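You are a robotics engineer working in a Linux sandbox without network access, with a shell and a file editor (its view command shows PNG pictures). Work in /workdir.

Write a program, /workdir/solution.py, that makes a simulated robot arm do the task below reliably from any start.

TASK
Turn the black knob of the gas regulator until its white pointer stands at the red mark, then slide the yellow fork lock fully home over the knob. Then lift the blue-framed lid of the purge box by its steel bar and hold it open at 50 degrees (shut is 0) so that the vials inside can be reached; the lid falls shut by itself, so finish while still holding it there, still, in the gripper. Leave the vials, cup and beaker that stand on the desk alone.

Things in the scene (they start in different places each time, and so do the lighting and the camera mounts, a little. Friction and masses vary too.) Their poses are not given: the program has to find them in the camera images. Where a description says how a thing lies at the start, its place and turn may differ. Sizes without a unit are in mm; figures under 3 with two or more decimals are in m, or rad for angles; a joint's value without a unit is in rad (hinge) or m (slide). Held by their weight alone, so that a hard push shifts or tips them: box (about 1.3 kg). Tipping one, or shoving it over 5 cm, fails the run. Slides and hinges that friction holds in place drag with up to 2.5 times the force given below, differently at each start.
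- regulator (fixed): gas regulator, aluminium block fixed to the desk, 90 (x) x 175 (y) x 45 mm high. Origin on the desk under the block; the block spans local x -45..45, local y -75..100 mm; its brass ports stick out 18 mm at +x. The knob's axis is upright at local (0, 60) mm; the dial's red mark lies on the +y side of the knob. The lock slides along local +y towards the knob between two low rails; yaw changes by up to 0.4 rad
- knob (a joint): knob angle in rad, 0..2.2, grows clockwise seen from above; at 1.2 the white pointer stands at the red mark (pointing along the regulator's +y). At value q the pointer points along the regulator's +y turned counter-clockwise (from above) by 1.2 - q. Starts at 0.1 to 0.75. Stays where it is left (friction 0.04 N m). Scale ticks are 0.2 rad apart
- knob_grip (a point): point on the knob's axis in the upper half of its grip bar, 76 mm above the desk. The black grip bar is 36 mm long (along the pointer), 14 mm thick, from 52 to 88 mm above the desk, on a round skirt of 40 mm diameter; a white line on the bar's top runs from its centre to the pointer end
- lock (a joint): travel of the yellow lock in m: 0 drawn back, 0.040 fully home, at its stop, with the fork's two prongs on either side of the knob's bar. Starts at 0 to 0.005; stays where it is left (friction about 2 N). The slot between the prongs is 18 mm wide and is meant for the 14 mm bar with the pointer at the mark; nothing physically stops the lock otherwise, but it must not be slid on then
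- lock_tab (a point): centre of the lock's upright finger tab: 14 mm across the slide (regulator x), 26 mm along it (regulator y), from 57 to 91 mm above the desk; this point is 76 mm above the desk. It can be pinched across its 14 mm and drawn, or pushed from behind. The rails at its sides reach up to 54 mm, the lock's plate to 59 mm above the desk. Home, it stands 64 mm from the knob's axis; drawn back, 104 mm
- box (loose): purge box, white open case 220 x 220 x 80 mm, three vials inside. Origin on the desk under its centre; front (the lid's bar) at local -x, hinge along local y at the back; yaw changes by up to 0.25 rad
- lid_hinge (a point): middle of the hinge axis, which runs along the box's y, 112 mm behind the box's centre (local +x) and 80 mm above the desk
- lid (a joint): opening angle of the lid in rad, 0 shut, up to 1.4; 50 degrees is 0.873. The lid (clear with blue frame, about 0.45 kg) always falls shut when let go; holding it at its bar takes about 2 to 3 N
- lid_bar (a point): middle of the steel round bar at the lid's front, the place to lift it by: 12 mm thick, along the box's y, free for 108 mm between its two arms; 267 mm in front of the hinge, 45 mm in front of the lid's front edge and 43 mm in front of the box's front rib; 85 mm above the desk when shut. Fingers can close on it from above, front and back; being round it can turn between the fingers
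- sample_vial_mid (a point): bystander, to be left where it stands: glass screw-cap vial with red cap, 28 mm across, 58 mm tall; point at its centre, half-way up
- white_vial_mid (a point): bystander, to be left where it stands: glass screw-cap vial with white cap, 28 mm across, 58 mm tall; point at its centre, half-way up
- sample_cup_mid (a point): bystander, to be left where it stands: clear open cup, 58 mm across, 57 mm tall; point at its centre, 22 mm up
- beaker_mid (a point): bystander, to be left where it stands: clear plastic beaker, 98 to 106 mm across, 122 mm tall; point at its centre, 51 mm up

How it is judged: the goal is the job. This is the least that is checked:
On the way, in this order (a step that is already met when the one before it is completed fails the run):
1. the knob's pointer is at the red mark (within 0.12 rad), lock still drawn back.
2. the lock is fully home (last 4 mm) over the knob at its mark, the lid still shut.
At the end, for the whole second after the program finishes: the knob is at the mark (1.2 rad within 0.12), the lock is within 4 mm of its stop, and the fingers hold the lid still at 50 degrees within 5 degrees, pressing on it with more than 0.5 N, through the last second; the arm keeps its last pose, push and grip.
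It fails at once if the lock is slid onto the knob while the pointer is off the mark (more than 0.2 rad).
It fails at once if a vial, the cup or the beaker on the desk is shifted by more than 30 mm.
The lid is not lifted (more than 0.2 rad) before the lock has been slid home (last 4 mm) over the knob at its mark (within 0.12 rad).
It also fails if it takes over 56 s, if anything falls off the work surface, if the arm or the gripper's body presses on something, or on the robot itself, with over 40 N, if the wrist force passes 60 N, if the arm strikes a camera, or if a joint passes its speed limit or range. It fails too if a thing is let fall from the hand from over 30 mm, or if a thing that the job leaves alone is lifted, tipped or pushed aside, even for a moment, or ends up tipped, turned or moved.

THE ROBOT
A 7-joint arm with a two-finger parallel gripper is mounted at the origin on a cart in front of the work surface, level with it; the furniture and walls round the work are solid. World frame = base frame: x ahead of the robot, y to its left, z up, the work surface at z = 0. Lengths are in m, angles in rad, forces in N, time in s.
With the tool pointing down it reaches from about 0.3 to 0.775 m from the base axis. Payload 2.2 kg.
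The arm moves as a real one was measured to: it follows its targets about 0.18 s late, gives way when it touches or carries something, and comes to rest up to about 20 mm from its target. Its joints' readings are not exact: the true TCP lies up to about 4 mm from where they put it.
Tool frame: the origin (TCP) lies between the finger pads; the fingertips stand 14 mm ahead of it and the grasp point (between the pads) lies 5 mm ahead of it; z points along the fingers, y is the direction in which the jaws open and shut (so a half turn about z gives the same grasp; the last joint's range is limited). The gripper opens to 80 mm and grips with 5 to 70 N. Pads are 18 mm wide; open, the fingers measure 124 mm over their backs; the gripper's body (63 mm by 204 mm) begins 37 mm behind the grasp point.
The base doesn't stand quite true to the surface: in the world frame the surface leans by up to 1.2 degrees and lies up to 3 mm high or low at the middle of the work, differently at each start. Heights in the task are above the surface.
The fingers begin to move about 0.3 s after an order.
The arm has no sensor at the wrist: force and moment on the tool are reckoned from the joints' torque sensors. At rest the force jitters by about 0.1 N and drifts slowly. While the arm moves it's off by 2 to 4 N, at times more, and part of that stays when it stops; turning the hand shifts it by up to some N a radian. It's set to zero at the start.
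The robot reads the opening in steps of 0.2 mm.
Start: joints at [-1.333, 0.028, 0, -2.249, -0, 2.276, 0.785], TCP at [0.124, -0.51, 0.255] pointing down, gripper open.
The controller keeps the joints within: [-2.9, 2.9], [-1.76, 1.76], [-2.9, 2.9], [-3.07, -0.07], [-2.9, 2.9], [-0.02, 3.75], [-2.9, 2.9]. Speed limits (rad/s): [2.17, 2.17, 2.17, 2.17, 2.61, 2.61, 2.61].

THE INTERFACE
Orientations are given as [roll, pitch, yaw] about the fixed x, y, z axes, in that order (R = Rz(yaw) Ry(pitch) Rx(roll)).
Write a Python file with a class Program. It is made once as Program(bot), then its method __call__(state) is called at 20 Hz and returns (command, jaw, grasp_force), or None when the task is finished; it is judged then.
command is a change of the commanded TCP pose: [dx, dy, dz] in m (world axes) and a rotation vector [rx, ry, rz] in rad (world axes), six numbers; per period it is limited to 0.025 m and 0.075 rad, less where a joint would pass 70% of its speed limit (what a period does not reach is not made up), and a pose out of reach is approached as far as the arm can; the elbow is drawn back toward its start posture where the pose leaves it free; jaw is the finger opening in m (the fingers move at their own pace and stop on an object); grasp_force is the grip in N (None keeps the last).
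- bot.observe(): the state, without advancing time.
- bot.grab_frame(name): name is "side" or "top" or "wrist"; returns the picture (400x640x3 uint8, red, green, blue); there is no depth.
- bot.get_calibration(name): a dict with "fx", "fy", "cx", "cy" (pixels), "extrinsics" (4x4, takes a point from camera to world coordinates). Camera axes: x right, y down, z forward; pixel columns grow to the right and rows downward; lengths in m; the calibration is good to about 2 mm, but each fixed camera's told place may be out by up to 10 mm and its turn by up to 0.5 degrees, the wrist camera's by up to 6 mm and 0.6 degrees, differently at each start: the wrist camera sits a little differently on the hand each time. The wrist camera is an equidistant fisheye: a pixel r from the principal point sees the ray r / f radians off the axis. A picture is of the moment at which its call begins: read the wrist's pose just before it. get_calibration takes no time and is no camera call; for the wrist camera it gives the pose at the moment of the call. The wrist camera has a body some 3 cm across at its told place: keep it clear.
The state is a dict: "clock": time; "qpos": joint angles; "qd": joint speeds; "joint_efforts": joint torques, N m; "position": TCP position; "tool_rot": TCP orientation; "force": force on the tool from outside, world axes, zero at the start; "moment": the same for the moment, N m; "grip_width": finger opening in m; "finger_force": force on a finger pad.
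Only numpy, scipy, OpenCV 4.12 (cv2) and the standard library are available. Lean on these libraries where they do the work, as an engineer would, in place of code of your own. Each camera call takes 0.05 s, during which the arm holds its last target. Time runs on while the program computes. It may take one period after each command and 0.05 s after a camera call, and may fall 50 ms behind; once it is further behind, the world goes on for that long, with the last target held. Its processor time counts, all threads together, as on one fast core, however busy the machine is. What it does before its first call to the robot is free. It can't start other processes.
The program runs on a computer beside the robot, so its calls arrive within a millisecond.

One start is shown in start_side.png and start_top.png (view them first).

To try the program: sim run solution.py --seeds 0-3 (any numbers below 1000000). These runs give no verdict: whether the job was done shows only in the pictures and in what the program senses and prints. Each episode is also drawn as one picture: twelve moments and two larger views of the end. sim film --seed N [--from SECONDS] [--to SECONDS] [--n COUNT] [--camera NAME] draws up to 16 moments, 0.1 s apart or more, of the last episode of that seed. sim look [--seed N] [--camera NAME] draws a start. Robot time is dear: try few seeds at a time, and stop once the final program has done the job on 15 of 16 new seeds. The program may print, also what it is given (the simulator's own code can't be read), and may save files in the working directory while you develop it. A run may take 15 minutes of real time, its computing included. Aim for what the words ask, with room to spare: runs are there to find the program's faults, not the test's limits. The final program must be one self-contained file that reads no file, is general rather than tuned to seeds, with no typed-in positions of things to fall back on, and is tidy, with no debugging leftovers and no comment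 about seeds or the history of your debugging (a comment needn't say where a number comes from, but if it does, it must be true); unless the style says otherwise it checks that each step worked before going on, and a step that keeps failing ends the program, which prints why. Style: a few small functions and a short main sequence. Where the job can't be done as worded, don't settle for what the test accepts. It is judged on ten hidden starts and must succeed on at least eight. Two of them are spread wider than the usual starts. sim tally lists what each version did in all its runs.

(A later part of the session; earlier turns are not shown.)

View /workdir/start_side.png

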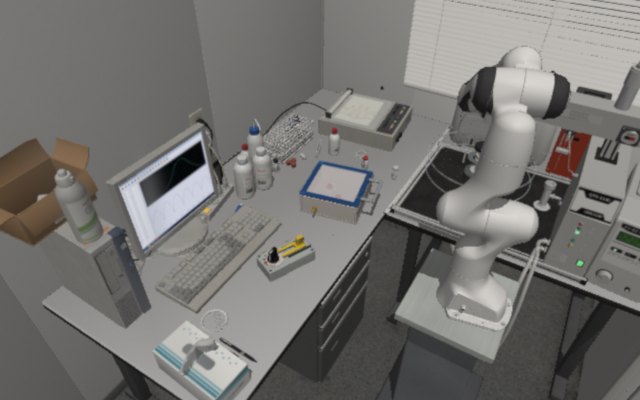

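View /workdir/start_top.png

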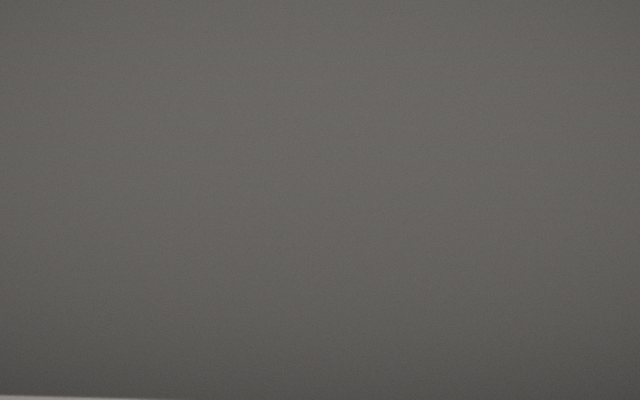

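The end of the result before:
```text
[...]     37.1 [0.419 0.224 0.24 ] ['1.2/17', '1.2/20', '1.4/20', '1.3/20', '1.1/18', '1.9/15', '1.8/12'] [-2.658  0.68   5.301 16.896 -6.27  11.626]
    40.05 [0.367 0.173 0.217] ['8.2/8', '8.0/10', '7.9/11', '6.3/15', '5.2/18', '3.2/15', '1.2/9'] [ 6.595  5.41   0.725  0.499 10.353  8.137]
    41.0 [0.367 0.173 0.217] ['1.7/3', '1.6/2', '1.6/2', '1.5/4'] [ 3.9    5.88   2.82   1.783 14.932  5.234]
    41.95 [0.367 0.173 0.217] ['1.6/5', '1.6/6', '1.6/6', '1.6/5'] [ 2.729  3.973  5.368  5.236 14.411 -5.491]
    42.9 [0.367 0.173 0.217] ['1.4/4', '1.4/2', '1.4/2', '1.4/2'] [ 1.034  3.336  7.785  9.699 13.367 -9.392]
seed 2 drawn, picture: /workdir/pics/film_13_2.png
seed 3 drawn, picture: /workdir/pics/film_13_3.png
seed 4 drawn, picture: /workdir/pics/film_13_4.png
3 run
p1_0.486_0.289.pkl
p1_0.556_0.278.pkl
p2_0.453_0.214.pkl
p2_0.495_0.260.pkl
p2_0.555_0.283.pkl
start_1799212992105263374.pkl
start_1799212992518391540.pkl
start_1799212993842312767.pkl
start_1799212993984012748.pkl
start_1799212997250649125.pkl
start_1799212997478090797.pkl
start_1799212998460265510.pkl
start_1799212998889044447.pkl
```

```bash
cd /workdir; cat > vis.py <<'E'
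import numpy as np, cv2, pickle, glob
from scipy.spatial.transform import Rotation as Ro
from scipy.optimize import least_squares
np.set_printoptions(precision=4,suppress=True,linewidth=200)
def proj(c,P,E=None,fish=True):
    E=c['extrinsics'] if E is None else E
    q=(P-E[:3,3])@E[:3,:3]; r=np.hypot(q[...,0],q[...,1])+1e-12
    k=np.arctan2(r,q[...,2])/r if fish else 1/q[...,2]
    return q[...,:2]*k[...,None]*[c['fx'],c['fy']]+[c['cx'],c['cy']]
def W(pose,L): return np.asarray(L,float)@Ro.from_euler('z',pose[3]).as_matrix().T+pose[:3]
def ortho(im,c,pose,z,xr,yr,s,fish=True,E=None):
    X,Y=np.meshgrid(np.arange(*xr,s),np.arange(*yr,s)); L=np.dstack([X,Y,0*X+z])
    return cv2.remap(im,proj(c,W(pose,L),E,fish).astype('f4'),None,cv2.INTER_LINEAR),L
def yellow(im): return cv2.inRange(cv2.cvtColor(im,cv2.COLOR_RGB2HSV),(21,120,45),(35,255,255))
def red(im): return cv2.inRange(cv2.cvtColor(im,cv2.COLOR_BGR2HSV),(112,120,40),(128,255,255))
def big(m):
    n,l,st,ce=cv2.connectedComponentsWithStats(m); return l==1+st[1:,4].argmax()
def coarse(im,c,xy):
    p=np.r_[xy,0,0]
    o,L=ortho(im,c,p,.05,(-.14,.14),(-.14,.14),.001)
    y=L[big(yellow(o))].mean(0); r=L[big(red(o))].mean(0); d=r-y
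    yaw=np.arctan2(d[1],d[0])-np.pi/2
    q=np.r_[xy+r[:2],0,yaw]; q[:3]=W(q,[0,-.088,0]); return q
if __name__=='__main__':
  rows=[]
  for f in sorted(glob.glob('d/p2*')):
    fr,log=pickle.load(open(f,'rb')); xy=np.array([float(a) for a in f[5:-4].split('_')]); r=[]
    for t,im,c,st in fr:
        if t=='reg':
            p=coarse(im,c,xy); print(p)
            r.append(ortho(im,c,p,.045,(-.06,.06),(-.09,.11),.0005)[0][::-1,:,::-1])
    rows.append(np.hstack(r))
  cv2.imwrite('v.png',np.vstack(rows))
  rows=[]
  for f in sorted(glob.glob('d/p2*')):
    fr,log=pickle.load(open(f,'rb'))
    rows.append(np.hstack([im[:,:,::-1] for t,im,c,st in fr if t=='box'][:3]))
  cv2.imwrite('v2.png',np.vstack(rows))
E
python3 vis.py
```

View /workdir/v.png

View /workdir/v2.png

```text
[ 0.4599  0.206   0.     -0.007 ]
[0.4625 0.2116 0.     0.0566]
[ 0.4575  0.2011  0.     -0.0573]
Traceback (most recent call last):
  File "/workdir/vis.py", line 30, in <module>
    p=coarse(im,c,xy); print(p)
  File "/workdir/vis.py", line 21, in coarse
    y=L[big(yellow(o))].mean(0); r=L[big(red(o))].mean(0); d=r-y
                                     ~~~^^^^^^^^
  File "/workdir/vis.py", line 17, in big
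    n,l,st,ce=cv2.connectedComponentsWithStats(m); return l==1+st[1:,4].argmax()
                                                               ~~~~~~~~~~~~~~~^^
ValueError: attempt to get argmax of an empty sequence
```

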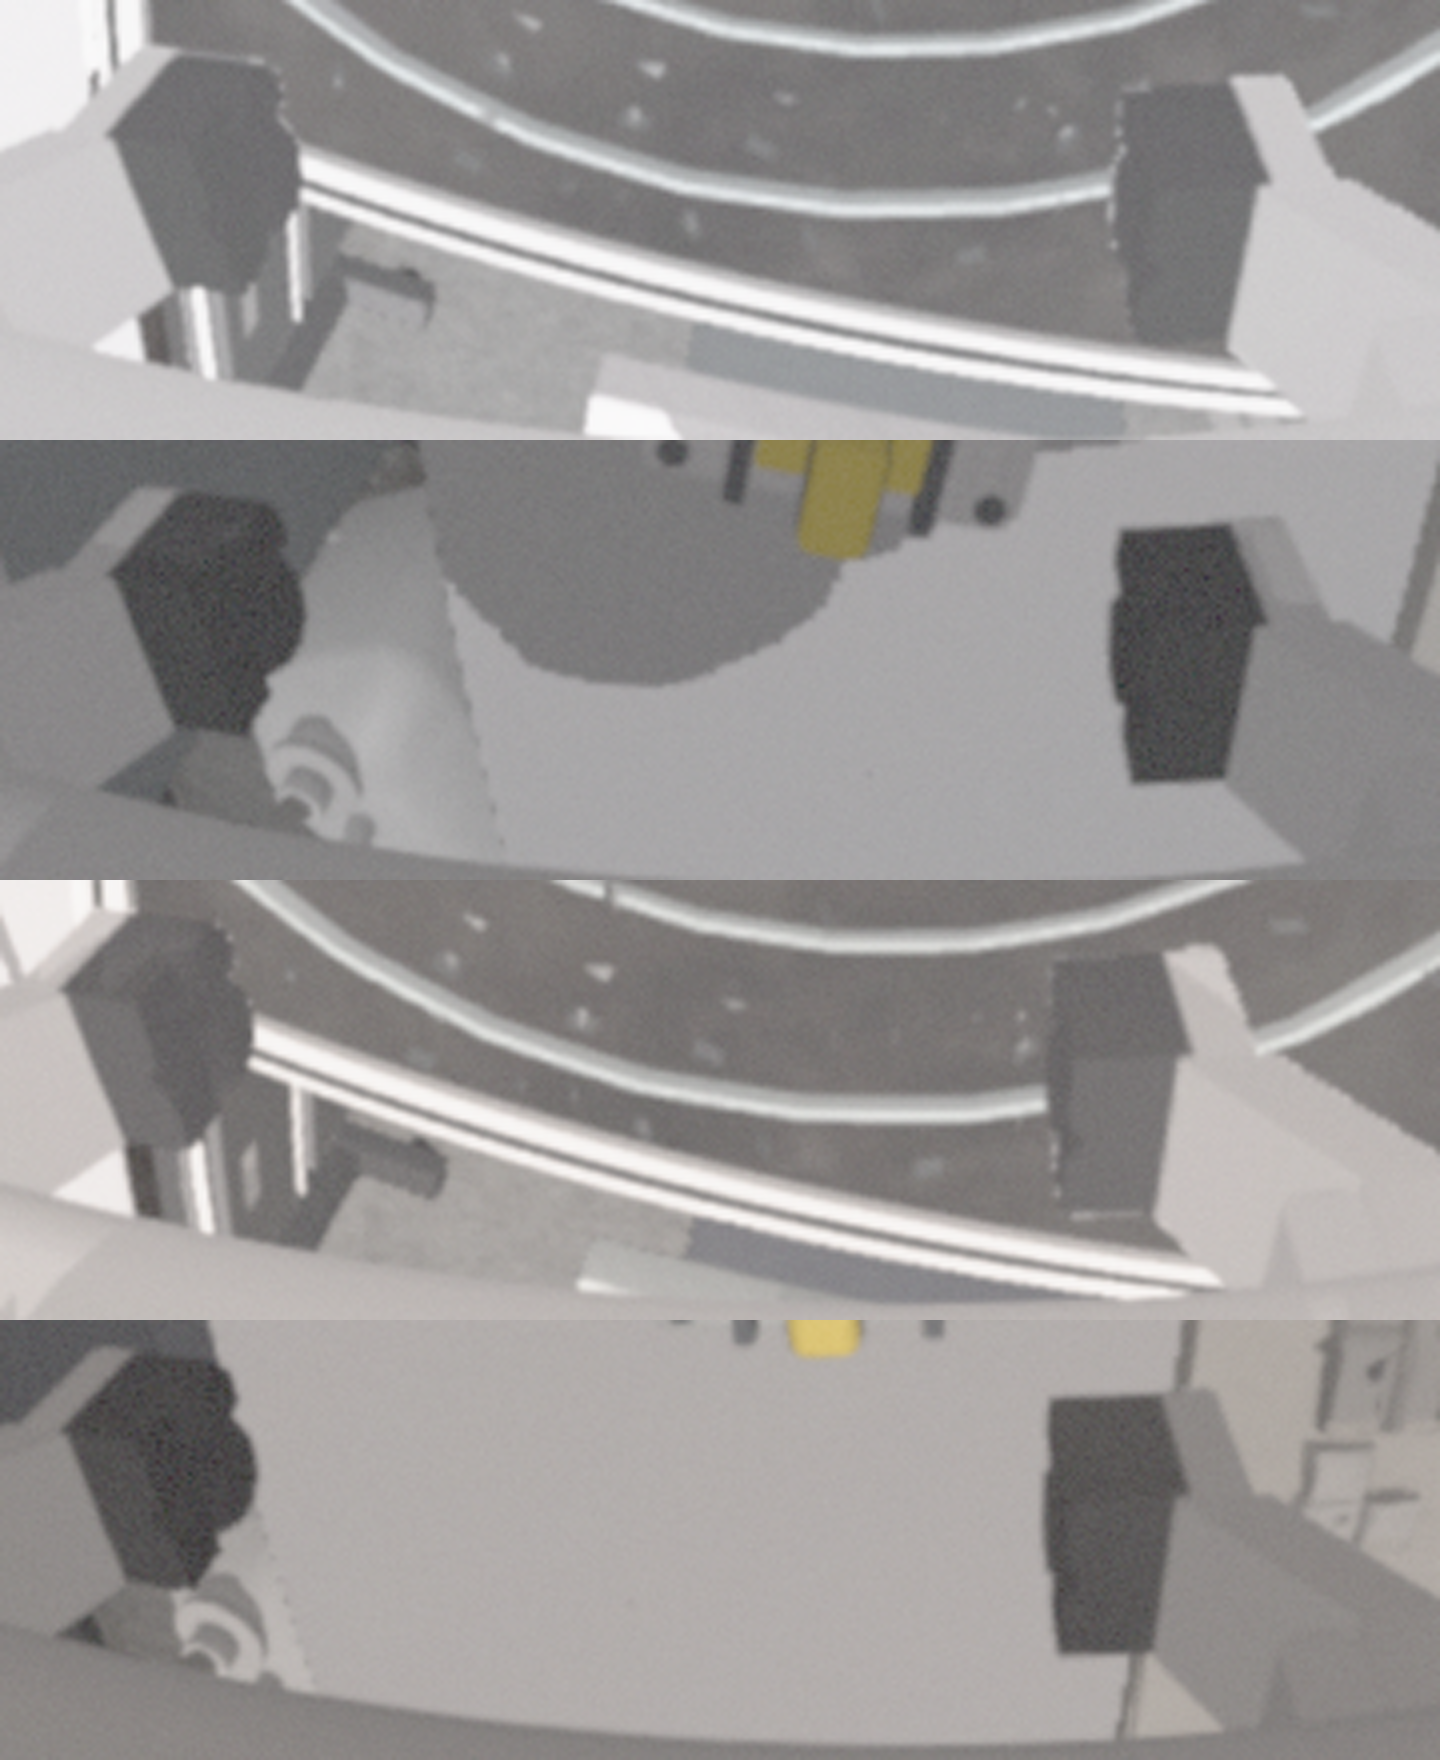

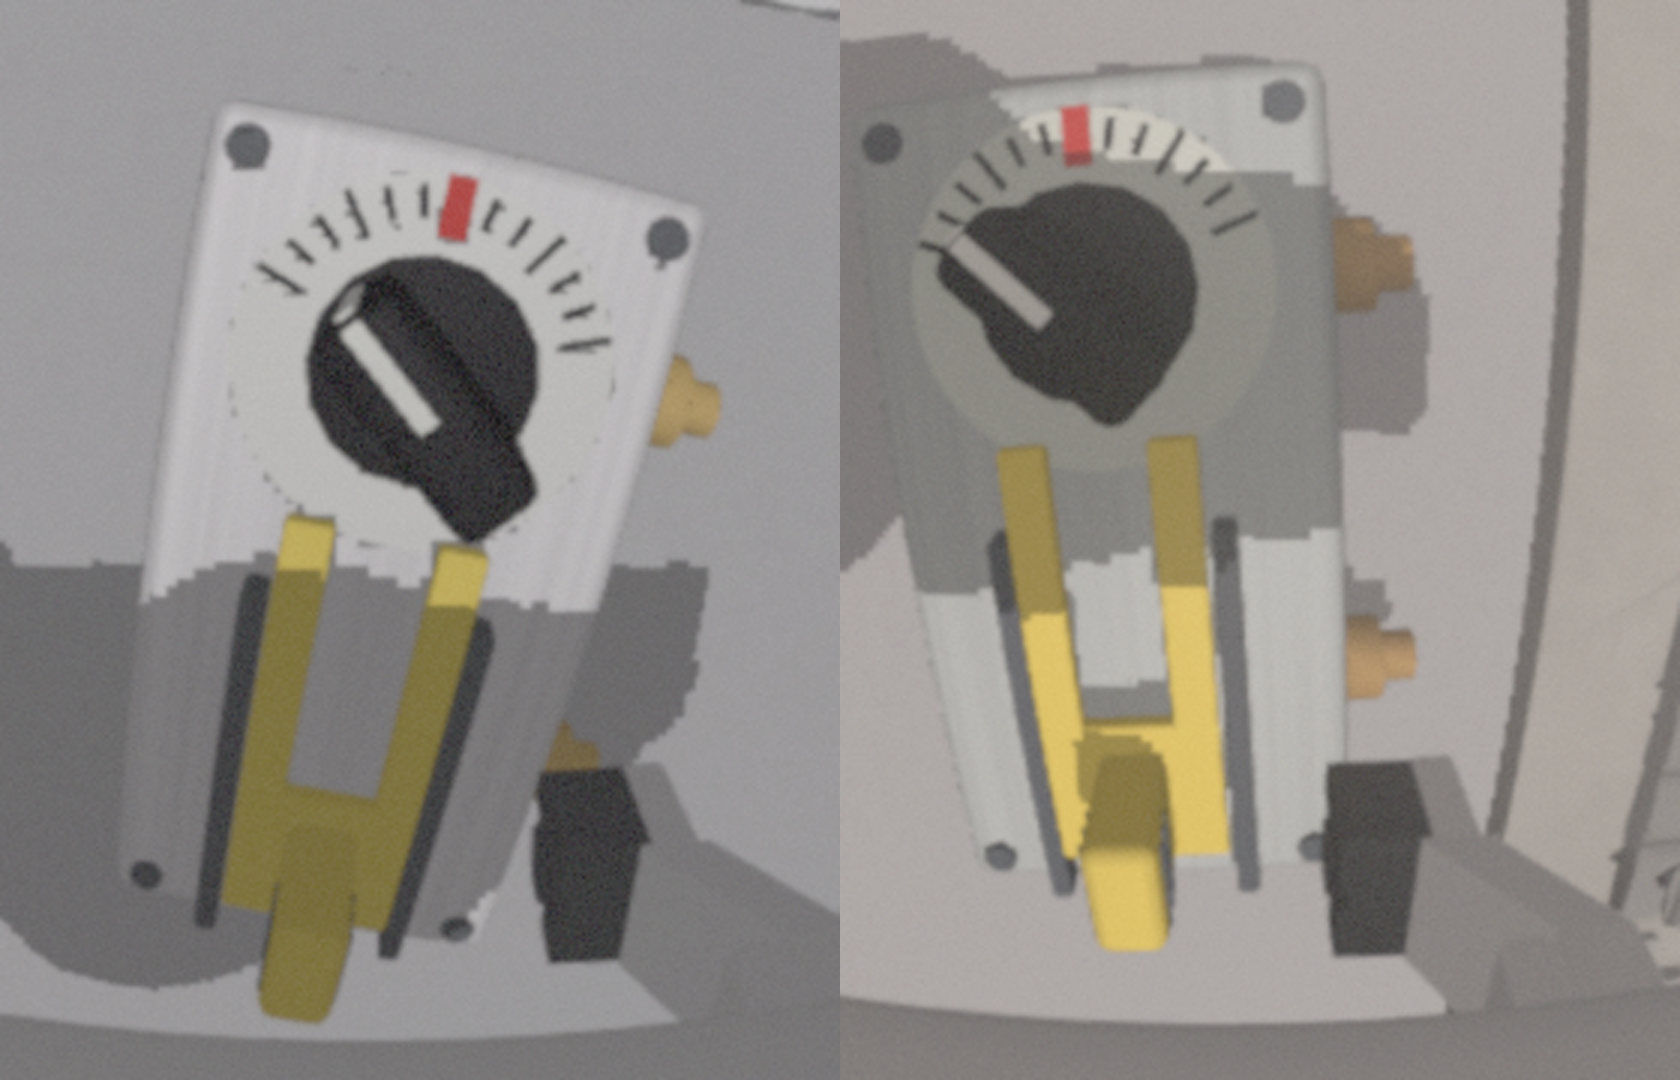

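```bash
cd /workdir; sed -i 's/p=coarse(im,c,xy); print(p)/p=p if r else coarse(im,c,xy)/' vis.py; python3 vis.py
```

View /workdir/v.png

View /workdir/v2.png

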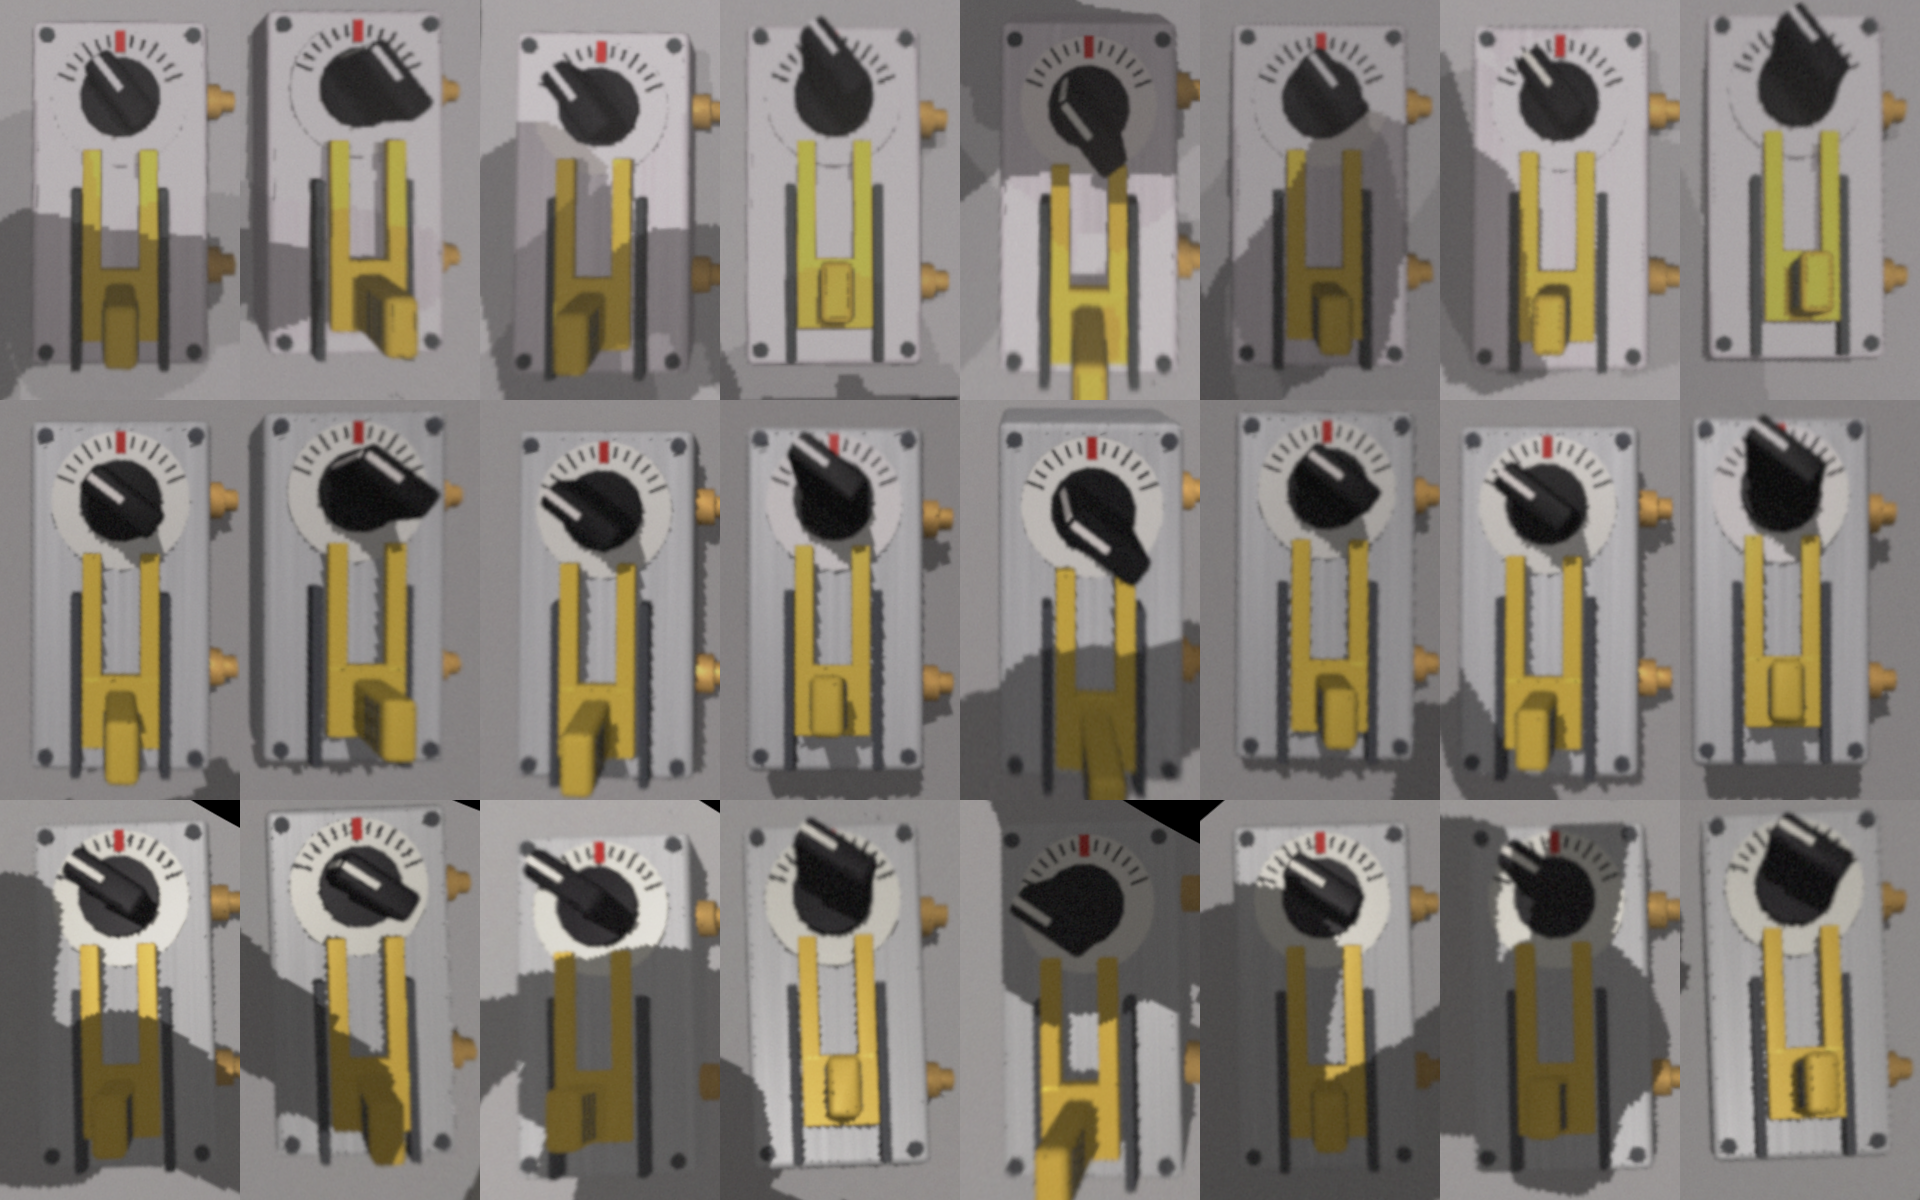

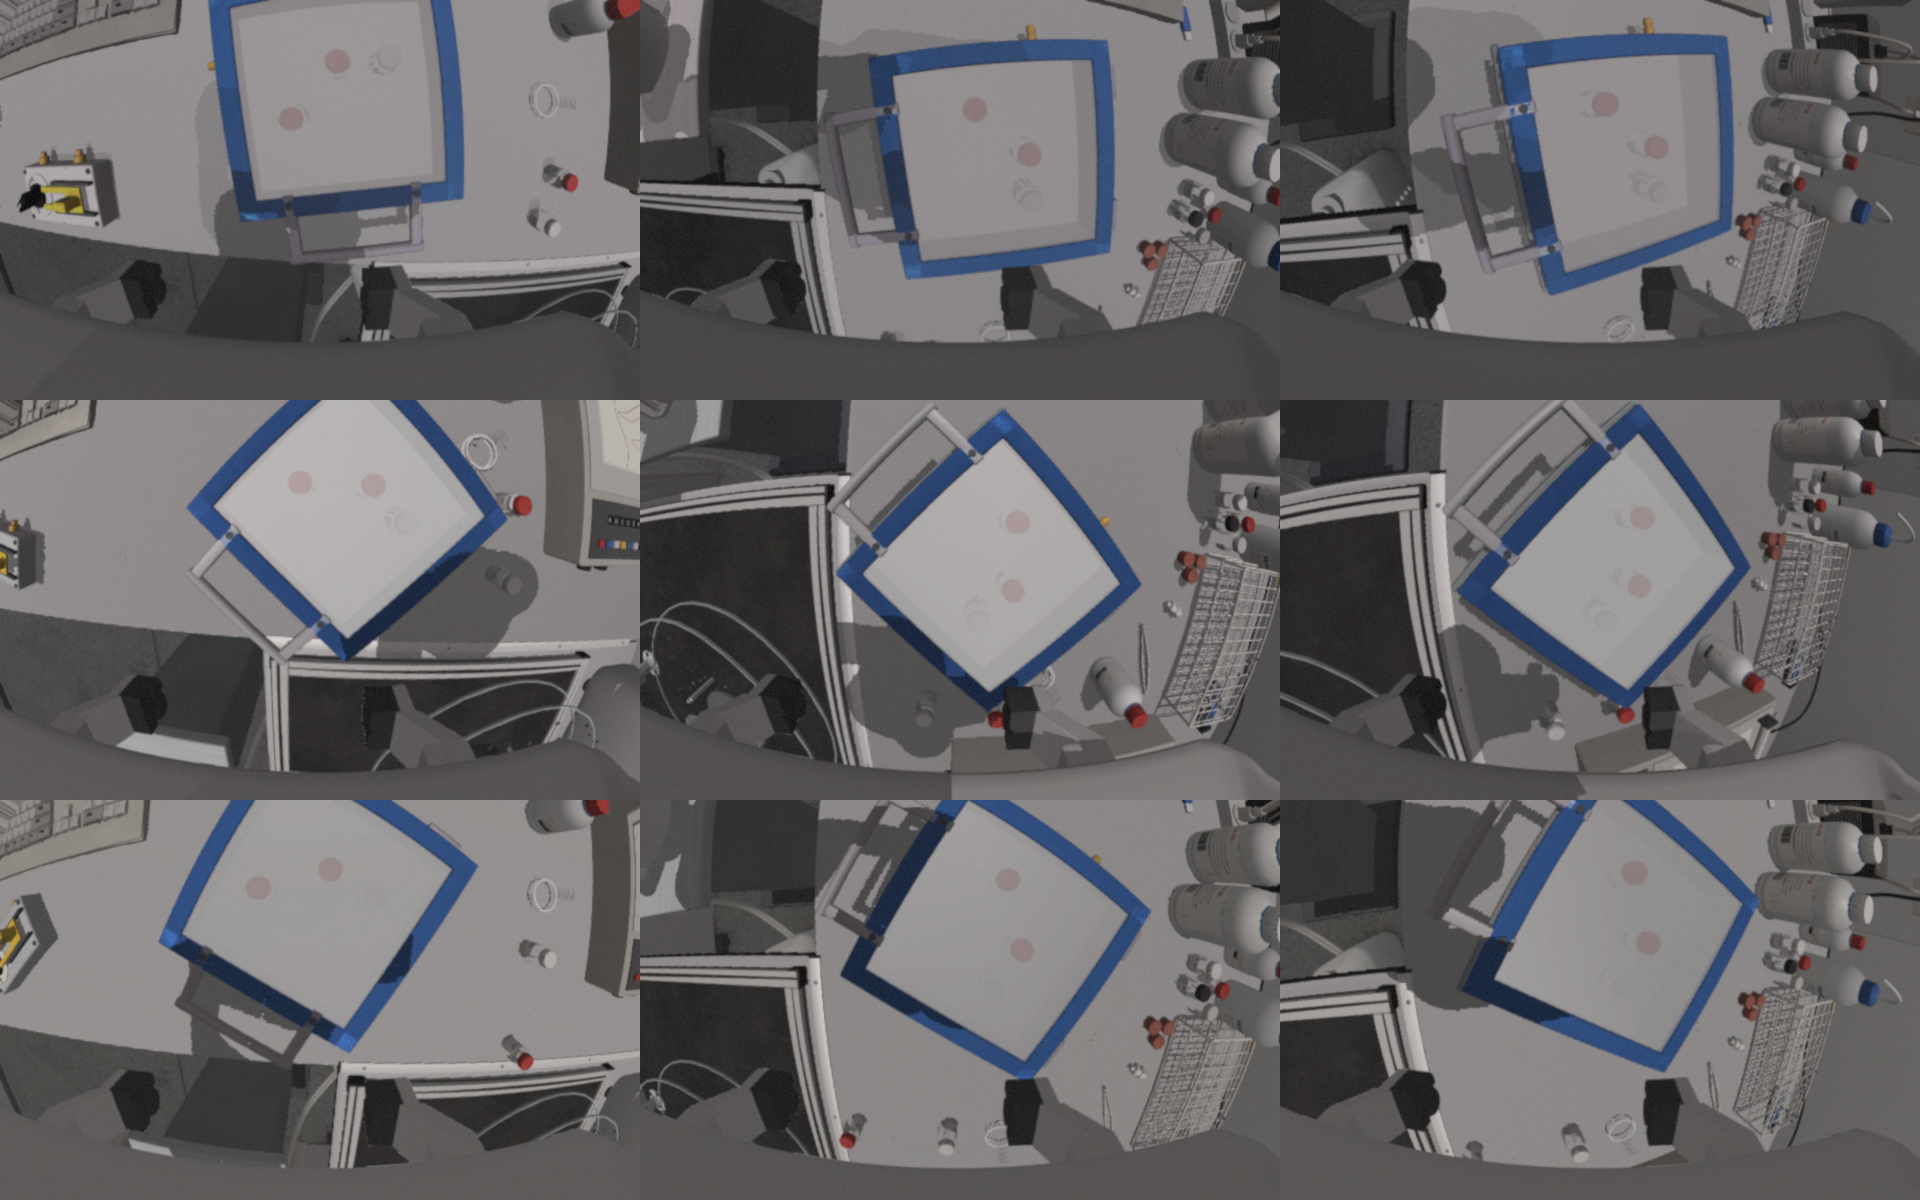

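```bash
cd /workdir; cat > ba.py <<'E'
from vis import *
def T(x):
    M=np.eye(4);M[:3,:3]=Ro.from_rotvec(x[3:6]).as_matrix();M[:3,3]=x[:3];return M
def tool(st):
    M=np.eye(4);M[:3,:3]=Ro.from_euler('xyz',st['tool_rot']).as_matrix();M[:3,3]=st['position'];return M
def fk(q):
    a=[0,0,0,.0825,-.0825,0,.088];d=[.333,0,.316,0,.384,0,0];al=np.array([0,-1,1,1,-1,1,1])*np.pi/2
    M=np.eye(4)
    for i in range(7): M=M@T([a[i],0,0,al[i],0,0])@T([0,0,d[i],0,0,q[i]])
    return M
S=np.array([[-.0375,.0925,.045],[.0375,.0925,.045],[-.0375,-.0675,.045],[.0375,-.0675,.045]])
g=np.hypot(*np.mgrid[-12:13,-12:13]); tp=np.clip(g-7,0,1).astype('f4')
def screws(im,c,p):
    out=[]
    for s in S:
        o,L=ortho(im,c,p,.045,(s[0]-.018,s[0]+.018),(s[1]-.018,s[1]+.018),.0005)
        o=np.log(o.mean(2)+5).astype('f4'); r=cv2.matchTemplate(o,tp,cv2.TM_CCOEFF_NORMED)
        r=cv2.resize(r,None,fx=5,fy=5,interpolation=cv2.INTER_CUBIC)
        _,v,_,(i,j)=cv2.minMaxLoc(r)
        out.append((v,proj(c,W(p,L[12,12]+[(i-2)*1e-4,(j-2)*1e-4,0]))))
    return out
if __name__=='__main__':
  D=[]
  for f in sorted(glob.glob('d/p2*')):
    fr,log=pickle.load(open(f,'rb')); xy=np.array([float(a) for a in f[5:-4].split('_')]); r=[]
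    for t,im,c,st in fr:
        if t=='reg':
            p=p if r else coarse(im,c,xy)
            o=screws(im,c,p); r.append((c,st,o)); print(np.array([a[0] for a in o]), (np.linalg.inv(fk(st['qpos']))@tool(st))[:3,3])
    D.append((p,r))
  c,st,_=D[0][1][0]; HE=np.linalg.inv(tool(st))@c['extrinsics']; FT=np.linalg.inv(fk(st['qpos']))@tool(st)
  def res(x):
    R=[]; s=S.copy(); s[:,0]+=np.sign(s[:,0])*x[0]; s[:,1]+=np.sign(s[:,1])*x[1]
    for k,(p,r) in enumerate(D):
        y=x[3+19*k:3+19*k+19]; H=T(np.r_[y[:3],0,0,0])@HE@T(np.r_[0,0,0,y[3:6]]); O=T(np.r_[p[:3],0,0,p[3]])@T(y[6:12])
        for c,st,o in r:
            E=tool(st)@np.linalg.inv(FT)@np.linalg.inv(fk(st['qpos']))@fk(st['qpos']+y[12:])@FT@H
            c=dict(c,fx=c['fx']*(1+x[2]),fy=c['fy']*(1+x[2]))
            uv=proj(c,s@O[:3,:3].T+O[:3,3],E)
            R+=[(uv[i]-o[i][1])*(o[i][0]>.6) for i in range(4)]
        R.append(y[12:]/.002*.3); R.append(y[:3]/.004*.3);R.append(y[3:6]/.006*.3)
    return np.concatenate(R)
  r=least_squares(res,np.zeros(60),loss='soft_l1',f_scale=.4,x_scale=.001)
  print(r.x[:3],np.median(abs(r.fun)),np.sort(abs(r.fun))[-10:]); print(r.x[3:].reshape(3,19)*1e3)
  pickle.dump((HE,FT,r.x,[d[0] for d in D]),open('d/ba.pkl','wb'))
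E
python3 ba.py
```

```text
[0.9661 0.9513 0.9381 0.9363] [ 0.     -0.      0.2056]
[0.9517 0.9289 0.9377 0.9234] [ 0.     -0.      0.2056]
[0.9482 0.9587 0.9176 0.9144] [ 0.     -0.      0.2056]
[0.9352 0.9204 0.945  0.9402] [ 0.     -0.      0.2056]
[0.9625 0.9614 0.9024 0.9001] [ 0.     -0.      0.2056]
[0.9536 0.9253 0.9273 0.9172] [0.     0.     0.2056]
[0.946  0.9507 0.9281 0.9333] [-0.     -0.      0.2056]
[0.93   0.9164 0.947  0.948 ] [-0.     -0.      0.2056]
[0.9379 0.9277 0.9117 0.8855] [ 0.     -0.      0.2056]
[0.9293 0.9043 0.8576 0.9161] [ 0.     -0.      0.2056]
[0.9398 0.9371 0.9104 0.9029] [ 0.     -0.      0.2056]
[0.901  0.9031 0.9075 0.8982] [ 0.     -0.      0.2056]
[0.9511 0.9206 0.9059 0.8682] [ 0.     -0.      0.2056]
[0.9307 0.9154 0.8759 0.8504] [ 0.     -0.      0.2056]
[0.9256 0.9338 0.9298 0.8661] [-0.     -0.      0.2056]
[0.8935 0.9057 0.9015 0.9054] [-0.     -0.      0.2056]
[0.9419 0.9447 0.9475 0.9488] [ 0.     -0.      0.2056]
[0.9491 0.9379 0.9298 0.9276] [ 0.     -0.      0.2056]
[0.5474 0.9336 0.7565 0.9472] [-0.     -0.      0.2056]
[0.9301 0.9241 0.696  0.9315] [ 0.     -0.      0.2056]
[0.8995 0.7448 0.9141 0.9173] [ 0.     -0.      0.2056]
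[0.9264 0.9199 0.9426 0.9387] [ 0.     -0.      0.2056]
[0.9312 0.6769 0.8804 0.9354] [-0.     -0.      0.2056]
[0.9249 0.9239 0.9183 0.9372] [-0.     -0.      0.2056]
[-0.0006 -0.0008  0.004 ] 0.10475711201038962 [0.6084 0.685  1.0476 1.1831 1.3313 1.495  2.0357 3.8389 3.9123 3.9136]
[[ -0.6736  -3.2617  -5.0521   7.0676  10.2104 -23.6624  -4.6259   4.7005   4.3744   0.5466  13.1484   6.8218  -0.      -2.2427   0.8194  -0.606   26.082   -3.4976  -1.1569]
 [  5.2994  -4.2326  -0.693    2.86     8.2299 -40.7131  -8.2293   6.5788   4.2169  16.8419   4.2536  21.7903  -0.      -1.34     0.1363   0.0064  25.5927  -3.4974  -1.2175]
 [  0.057   -3.9002   1.8988   6.0439  13.6993 -29.8996   1.185    6.5975   0.6803  -0.3613 -22.0875  43.4204   0.      -0.5274  -0.136    1.3692  26.091   -3.9203  -1.2202]]
```

```bash
cd /workdir; cat > ba2.py <<'E'
from ba import *
D=[]
for f in sorted(glob.glob('d/p2*')):
    fr,log=pickle.load(open(f,'rb')); xy=np.array([float(a) for a in f[5:-4].split('_')]); r=[]
    for t,im,c,st in fr:
        if t=='reg':
            p=p if r else coarse(im,c,xy)
            o=screws(im,c,p); r.append((c,st,o))
            H=np.linalg.inv(tool(st))@c['extrinsics']
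            s=S.copy(); s[:,0]-=np.sign(s[:,0])*.0005; s[:,1]-=np.sign(s[:,1])*.0005
            q=least_squares(lambda x:(proj(c,W(x,s))-[a[1] for a in o]).ravel(),p)
            print(H[:3,3],q.x,abs(q.fun).max().round(2),st['qpos'][4:],abs(st['qd']).max().round(3))
    D.append((p,r))
HE=H
for extra in (0,1):
  def res(x):
    R=[]; s=S.copy(); s[:,0]+=np.sign(s[:,0])*x[0]; s[:,1]+=np.sign(s[:,1])*x[1]
    for k,(p,r) in enumerate(D):
        y=x[7+12*k:7+12*k+12]; H=T(np.r_[y[:3],0,0,0])@HE@T(np.r_[0,0,0,y[3:6]]); O=T(np.r_[p[:3],0,0,p[3]])@T(y[6:12])
        for c,st,o in r:
            E=tool(st)@H
            c=dict(c,fx=c['fx']*(1+x[2]*extra),fy=c['fy']*(1+x[3]*extra),cx=c['cx']+x[4]*300*extra,cy=c['cy']+x[5]*300*extra)
            uv=proj(c,s@O[:3,:3].T+O[:3,3],E)
            R+=[(uv[i]-o[i][1])*(o[i][0]>.8) for i in range(4)]
    return np.concatenate(R)
  r=least_squares(res,np.zeros(43),x_scale=.001)
  print(r.x[:7],np.median(abs(r.fun)),np.sort(abs(r.fun))[-10:]); print(r.x[7:].reshape(3,12)*1e3)
  print(r.fun.reshape(-1,8)[:16].round(1))
E
python3 ba2.py
```

```text
[ 0.0673  0.0255 -0.0785] [ 0.4597  0.2063 -0.0009 -0.0073] 0.5 [ 0.0084  2.4637 -0.3901] 0.081
[ 0.0673  0.0255 -0.0785] [ 0.4587  0.2116 -0.0001 -0.0038] 0.24 [-0.4615  2.9735  0.1094] 0.022
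[ 0.0673  0.0255 -0.0785] [ 0.4591  0.2012 -0.0016 -0.0149] 0.84 [ 0.0945  1.98   -0.5002] 0.046
[ 0.0673  0.0255 -0.0785] [ 0.4566  0.2075 -0.0043 -0.0052] 0.63 [ 0.6655  2.4788 -1.131 ] 0.047
[ 0.0673  0.0255 -0.0785] [ 0.4639  0.2044  0.003  -0.0085] 0.78 [-0.384   2.0361  0.07  ] 0.047
[ 0.0673  0.0255 -0.0785] [ 0.4603  0.2054 -0.0017 -0.0073] 0.36 [ 0.004   2.3305 -1.5605] 0.043
[ 0.0673  0.0255 -0.0785] [ 0.4594  0.2041 -0.0005 -0.0116] 0.29 [0.004  2.346  0.9854] 0.043
[ 0.0673  0.0255 -0.0785] [ 0.4582  0.211  -0.0003 -0.0026] 0.38 [0.3911 2.9841 0.5621] 0.039
[ 0.0674  0.0255 -0.0785] [ 0.4947  0.2388  0.0032 -0.2917] 0.22 [-0.0749  2.4074 -0.2769] 0.09
[ 0.0674  0.0255 -0.0785] [ 0.4924  0.2437  0.0043 -0.2923] 0.86 [-0.6888  2.8879  0.3337] 0.05
[ 0.0674  0.0255 -0.0785] [ 0.4953  0.2336  0.002  -0.2964] 0.49 [ 0.0877  1.9194 -0.4405] 0.05
[ 0.0674  0.0255 -0.0785] [ 0.4915  0.2387 -0.0006 -0.2888] 0.26 [ 0.6614  2.4888 -1.0445] 0.038
[ 0.0674  0.0255 -0.0785] [ 0.4989  0.2375  0.0069 -0.2911] 0.99 [-0.3537  1.969   0.0537] 0.05
[ 0.0674  0.0255 -0.0785] [ 0.4986  0.2429  0.0024 -0.2939] 0.36 [ 0.0092  2.2795 -1.514 ] 0.035
[ 0.0674  0.0255 -0.0785] [ 0.4882  0.2379  0.0039 -0.2931] 0.13 [-0.0013  2.312   1.0298] 0.026
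[ 0.0674  0.0255 -0.0785] [ 0.4859  0.2437  0.0022 -0.2867] 0.29 [0.4951 2.9811 0.5448] 0.043
[ 0.0674  0.0255 -0.0785] [0.5458 0.2838 0.0017 0.4818] 0.74 [-0.0849  2.3291 -0.273 ] 0.064
[ 0.0674  0.0255 -0.0785] [0.5417 0.289  0.0029 0.4894] 0.42 [-0.6392  2.8483  0.2758] 0.058
[ 0.0673  0.0255 -0.0785] [ 0.5469  0.2786 -0.0008  0.4722] 0.83 [ 0.0835  1.8135 -0.4322] 0.036
[ 0.0674  0.0255 -0.0785] [ 0.5418  0.2829 -0.001   0.4879] 0.56 [ 0.5912  2.459  -0.9689] 0.028
[ 0.0673  0.0255 -0.0785] [0.5497 0.2835 0.0049 0.4738] 1.78 [-0.3137  1.8972 -0.0159] 0.049
[ 0.0674  0.0255 -0.0785] [0.5466 0.2833 0.0014 0.4829] 0.45 [-0.0089  2.2016 -1.5086] 0.036
[ 0.0673  0.0255 -0.0785] [0.5442 0.2818 0.0017 0.4841] 0.77 [0.0349 2.2449 0.9879] 0.037
[ 0.0673  0.0255 -0.0785] [0.5406 0.2868 0.0021 0.4932] 0.41 [0.5306 2.9289 0.5009] 0.042
[ 0.0008  0.0019  7.4721  0.5992  7.9016 -1.9093  2.9681] 0.6948387780417278 [3.087  3.1475 3.3061 3.3943 3.7234 3.7352 4.1964 4.3127 4.4487 5.0662]
[[   5.2577  -11.7331   -8.9168  -12.9351   91.096  -275.8651    1.5981    1.1545   -0.0233  -45.8833    5.4663  284.1321]
 [  12.9077  -13.0806   -4.3227  -23.2984   80.9149 -273.0523    1.5131    3.3832    0.6634  -28.5003  -11.3531  276.8778]
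 [  -0.4071   -0.6093   -1.5242   13.418    51.3366 -253.6322    0.9758   -2.4831   -4.0286  -34.9011   -5.4518  286.2495]]
[[ 0.4  0.7  0.1  1.  -1.  -0.4 -0.8  0.1]
 [ 0.9  4.3  3.3  2.6  1.  -0.1 -0.8 -0.6]
 [ 2.4 -0.2  1.1  0.1 -2.4  1.  -0.4  0.6]
 [-0.6 -1.8 -0.7  0.8  2.6  1.1  2.3 -1. ]
 [-2.2 -2.5 -3.7 -3.  -0.2 -2.9  0.1  0.9]
 [ 0.4 -0.2 -0.2 -0.1 -0.5 -0.4  0.4 -0.1]
 [-0.7 -0.7 -0.8 -0.4 -2.1  0.4 -1.4 -0.2]
 [-0.7  0.2  0.4  0.2  2.9 -0.5  0.9  1.1]
 [ 0.8  0.9  0.2  1.3 -0.2 -0.6 -0.2  0.1]
 [ 1.9  4.2  2.9  3.   2.1  0.5 -0.1 -1.8]
 [ 1.4 -0.6 -0.1 -1.7 -3.7  0.8 -2.   1.7]
 [ 0.1 -0.6 -0.5  1.6  1.1  1.9  2.9  0. ]
 [-3.4 -2.9 -2.8 -2.9  0.7 -4.4 -0.  -0.2]
 [ 0.9  0.1  0.1 -0.5 -0.4 -0.5  0.1  0.2]
 [-1.3 -1.  -2.  -0.3 -2.9  0.3 -1.9  0.4]
 [ 0.4 -0.1  1.8  0.6  3.1 -0.   1.2  0.4]]
[ 0.0012  0.0026 -0.0136 -0.0081 -0.0133  0.0352  4.657 ] 0.6690014092921217 [3.1753 3.2473 3.3866 3.5265 3.5308 3.5931 3.8984 4.0658 4.3435 5.0227]
[[   4.1943  -12.034    -8.8552  -47.6479   85.0794 -275.7114    1.6757    1.1044   -0.0187  -45.4658    6.7374  284.6943]
 [  11.7321  -13.3385   -4.3004  -57.5131   74.5506 -272.5737    1.5831    3.1955    0.6892  -27.921   -10.4833  276.9467]
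 [  -1.9329   -0.9191   -1.2665  -19.4488   45.8365 -257.3968    0.7382   -2.4948   -4.1329  -34.6853   -1.4316  289.0407]]
[[ 0.4  0.5  0.2  0.8 -0.7 -0.5 -0.9  0.1]
 [ 0.9  4.1  3.4  2.5  1.3 -0.1 -0.9 -0.6]
 [ 2.1 -0.3  1.1 -0.  -2.4  1.  -0.7  0.7]
 [-0.7 -1.9 -0.7  0.7  2.9  1.1  2.1 -0.9]
 [-2.3 -2.7 -3.5 -3.2 -0.  -2.8 -0.1  1. ]
 [ 0.2 -0.2 -0.6  0.3 -0.4 -0.2  0.5 -0.1]
 [-0.3 -0.5 -0.8 -0.4 -2.3  0.5 -1.4 -0.1]
 [-0.4  0.3  0.5  0.2  2.9 -0.5  0.9  1.2]
 [ 0.8  0.5  0.3  1.2  0.2 -0.6 -0.3  0.1]
 [ 1.9  3.9  2.9  3.   2.5  0.6 -0.2 -1.8]
 [ 1.1 -0.8 -0.2 -1.7 -3.6  0.9 -2.2  1.7]
 [-0.  -0.8 -0.6  1.6  1.4  1.9  2.8  0.1]
 [-3.5 -3.2 -2.7 -2.9  0.9 -4.3 -0.2 -0.1]
 [ 0.6  0.  -0.4 -0.2 -0.4 -0.3  0.3  0.3]
 [-1.  -0.8 -1.8 -0.5 -3.1  0.4 -2.1  0.7]
 [ 0.7 -0.   1.9  0.5  3.   0.1  1.   0.6]]
```

```bash
cd /workdir; sed -i 's|R.append(y\[12:\]/.002\*.3)|R.append(y[12:]/np.array([.004,.004,.004,.004,.1,.02,.1])*.3)|; s/\]>.6)/]>.8)/' ba.py; python3 ba.py | tail -4
```

```text
[-0.0005 -0.0005 -0.0001] 0.07164232037473539 [0.294  0.2942 0.2994 0.3008 0.3072 0.3284 0.3347 0.3435 0.3646 0.4249]
[[ -1.1899  -1.1114  -4.8618   4.9552   2.5351   0.7552  -3.8818   4.7635   4.5946  -1.6095  12.1932  22.1138   0.      -2.014    0.679    0.5682  25.2536  -3.9188 -41.8665]
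 [  4.3792  -0.9974  -0.5372   1.4819  -4.3502  -1.1081  -7.5849   6.4399   4.309   15.5531   3.0099  32.2325  -0.      -1.3794  -0.3364   0.4226  25.2077  -3.5866 -53.66  ]
 [ -0.815   -1.1766   2.4229   4.3459   3.6318   1.0671   1.2028   7.0086   0.0493  -3.4725 -21.153   60.4921  -0.       0.1305   1.2384   1.7846  24.6209  -3.7549 -48.6872]]
```

```bash
cd /workdir; cat > ba3.py <<'E'
from ba import *
HE,FT,X,P0=pickle.load(open('d/ba.pkl','rb'))
cam=None
def corner(im,c,H,side,w,geo):
    x,t,z,t2,z2=geo
    pts=np.array([[x,side*(w/2+t2),z2],[x,side*(w/2+t),z],[-x,side*(w/2+t),z]])
    uv=proj(c,pts,H); k=np.zeros((101,101),'f4')
    for a,b in ((uv[1],uv[0]),(uv[1],uv[2])):
        for u in np.linspace(.1,.85,30):
            p=(b-a)*u+50
            for s in (1,-1):
                q=p+[s*side*2.,0]; i,j=int(q[0]),int(q[1]); fx,fy=q[0]-i,q[1]-j
                k[j:j+2,i:i+2]+=s*np.outer([1-fy,fy],[1-fx,fx])/60
    r=cv2.filter2D(np.log(im.mean(2)+10).astype('f4'),-1,k)
    i,j=uv[1].round().astype(int); r=r[j-35:j+36,i-35:i+36]
    r=cv2.resize(r,None,fx=5,fy=5,interpolation=cv2.INTER_CUBIC)
    _,v,_,(a,b)=cv2.minMaxLoc(r)
    return v,np.array([i-35+(a-2)/5,j-35+(b-2)/5])
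if __name__=='__main__':
  geo=(.009,.011,-.004,.006,.014); obs=[]; tiles=[]
  for k,f in enumerate(sorted(glob.glob('d/p2*'))):
    fr,log=pickle.load(open(f,'rb')); y=X[3+19*k:3+19*k+19]; H=T(np.r_[y[:3],0,0,0])@HE@T(np.r_[0,0,0,y[3:6]])
    for n,(t,im,c,st) in enumerate(fr[1:]):
        o=[corner(im,c,H,s,st['grip_width'],geo) for s in (-1,1)]
        print(t,st['grip_width'],[(round(a,2),b) for a,b in o])
        if t=='jaw' or n==12: obs.append((k,H,c,st['grip_width'],o))
        if n==5:
          for s,(v,uv) in zip((-1,1),o):
            i,j=uv.round().astype(int); tl=cv2.resize((255*(im[j-40:j+55,i-35:i+35,::-1]/255.)**.5).astype('u1'),None,fx=4,fy=4,interpolation=cv2.INTER_CUBIC)
            x,tt,z,t2,z2=geo;w=st['grip_width']
            p=proj(c,np.array([[x,s*(w/2+t2),z2],[x,s*(w/2+tt),z],[-x,s*(w/2+tt),z]]),H); p=p-p[1]+uv
            cv2.polylines(tl,[((p-[i-35,j-40])*4+1.5).round().astype('i4')],False,(0,0,255)); tiles.append(tl)
  cv2.imwrite('v.png',np.hstack(tiles))
  def res(x): return np.concatenate([proj(c,np.array([x[0],s*(w/2+x[1])+x[6],x[2]]),T([0,0,0,0,0,x[3+k]])@H)-o[i][1] for k,H,c,w,o in obs for i,s in enumerate((-1,1))]+[x[6:]*1e5])
  r=least_squares(res,[.009,.01,0,0,0,0,0]); print(r.x*1e3,r.fun.round(1))
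E
python3 ba3.py
```

View /workdir/v.png

```text
start 0.08058499999999999 [(0.49, array([117.6, 274.4])), (0.47, array([396.8, 277.8]))]
box 0.079904 [(0.5, array([118.4, 274.4])), (0.35, array([394. , 288.4]))]
box 0.079904 [(0.49, array([118.4, 274.4])), (0.33, array([396.4, 278.6]))]
box 0.079904 [(0.48, array([118.2, 274.4])), (0.33, array([396.2, 278.8]))]
box 0.079904 [(0.49, array([118.2, 274.4])), (0.35, array([396.4, 277.6]))]
reg 0.079904 [(0.51, array([118.2, 274.2])), (0.31, array([396.2, 278.6]))]
reg 0.079904 [(0.54, array([118.2, 274. ])), (0.3, array([396.4, 278.2]))]
reg 0.079904 [(0.47, array([118.4, 274.4])), (0.36, array([396.2, 278.4]))]
reg 0.079904 [(0.53, array([118.4, 274.4])), (0.39, array([396.4, 277.6]))]
reg 0.079904 [(0.53, array([118.2, 274.2])), (0.33, array([396.2, 277.8]))]
reg 0.079904 [(0.45, array([118.2, 274.4])), (0.32, array([396.4, 277.6]))]
reg 0.079904 [(0.52, array([118.2, 274.2])), (0.4, array([396.4, 277.4]))]
reg 0.079904 [(0.49, array([118. , 274.2])), (0.42, array([396.4, 278. ]))]
jaw 0.059927999999999995 [(0.48, array([139.6, 276.2])), (0.41, array([364.8, 274.4]))]
jaw 0.039952 [(0.46, array([163.4, 277.6])), (0.33, array([330.8, 296.4]))]
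jaw 0.019976 [(0.44, array([189.4, 279.2])), (0.37, array([299.4, 298. ]))]
start 0.08058499999999999 [(0.57, array([117.4, 290.4])), (0.5, array([399.6, 299.2]))]
box 0.079904 [(0.53, array([117.6, 290.4])), (0.47, array([398.6, 299.8]))]
box 0.079904 [(0.54, array([117.6, 290.6])), (0.49, array([398.8, 299.6]))]
box 0.079904 [(0.47, array([117.8, 290.6])), (0.43, array([399. , 299.2]))]
box 0.079904 [(0.5, array([117.6, 290.4])), (0.51, array([398.6, 299.2]))]
reg 0.079904 [(0.56, array([117.6, 290.6])), (0.53, array([398.8, 298.8]))]
reg 0.079904 [(0.62, array([117.6, 290.6])), (0.41, array([399.2, 299.4]))]
reg 0.079904 [(0.53, array([117.6, 290.6])), (0.47, array([398.6, 300. ]))]
reg 0.079904 [(0.58, array([117.6, 290.6])), (0.47, array([398.8, 298.4]))]
reg 0.079904 [(0.54, array([117.6, 290.2])), (0.47, array([398.6, 298.6]))]
reg 0.079904 [(0.52, array([117.6, 290.6])), (0.47, array([398.6, 298.6]))]
reg 0.079904 [(0.51, array([117.6, 290.2])), (0.48, array([398.6, 299.6]))]
reg 0.079904 [(0.54, array([117.6, 290.6])), (0.58, array([398.6, 299.4]))]
jaw 0.059927999999999995 [(0.52, array([139.6, 293.4])), (0.51, array([367.4, 297. ]))]
jaw 0.039952 [(0.52, array([163.4, 295.8])), (0.46, array([332.6, 311. ]))]
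jaw 0.019976 [(0.5, array([189.4, 298.2])), (0.47, array([300.6, 318. ]))]
start 0.08058499999999999 [(0.6, array([107.6, 284.6])), (0.51, array([402.8, 293.4]))]
box 0.079904 [(0.57, array([108.4, 285.4])), (0.49, array([402.2, 292.4]))]
box 0.079904 [(0.57, array([108.4, 284.8])), (0.49, array([402.2, 292.4]))]
box 0.079904 [(0.53, array([108.4, 285.2])), (0.49, array([402.2, 291.6]))]
box 0.079904 [(0.52, array([108.4, 285.6])), (0.51, array([402.4, 292.2]))]
reg 0.079904 [(0.58, array([108.4, 285.2])), (0.49, array([402.2, 292.6]))]
reg 0.079904 [(0.57, array([108.4, 285.4])), (0.5, array([402.2, 292.2]))]
reg 0.079904 [(0.6, array([108.4, 285.2])), (0.5, array([402.2, 292.2]))]
reg 0.079904 [(0.5, array([108.4, 285.4])), (0.51, array([402.4, 292.6]))]
reg 0.079904 [(0.61, array([108.4, 284.8])), (0.46, array([402. , 293.8]))]
reg 0.079904 [(0.56, array([108.4, 285.4])), (0.48, array([402. , 293.2]))]
reg 0.079904 [(0.56, array([108.4, 285.6])), (0.48, array([402.2, 292.6]))]
reg 0.079904 [(0.55, array([108.4, 285.4])), (0.51, array([402.2, 292.4]))]
jaw 0.059927999999999995 [(0.55, array([130.6, 287.6])), (0.48, array([369.4, 289.8]))]
jaw 0.039952 [(0.52, array([155.2, 290.4])), (0.39, array([332.6, 310.4]))]
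jaw 0.019976 [(0.51, array([182.4, 292. ])), (0.39, array([298.8, 313.2]))]
[10.3383  8.5677 -3.5852  9.277  10.7287  5.2652  0.0016] [ -0.1   0.2  -0.8   5.1  -0.2   0.7  -0.3  10.2  -0.4   1.6   1.7 -11.   -0.6   2.2   0.9 -12.3   0.5   1.5  -0.9   4.8   0.    1.9  -1.1   8.8  -0.    2.5   1.4  -4.2  -0.1   2.9   0.9 -11.1  -0.7
  -0.   -1.7   5.6  -0.9   1.   -1.9   9.9  -1.    1.4   0.9  -9.7  -1.4   2.6   0.3 -12.4   0.2]
```

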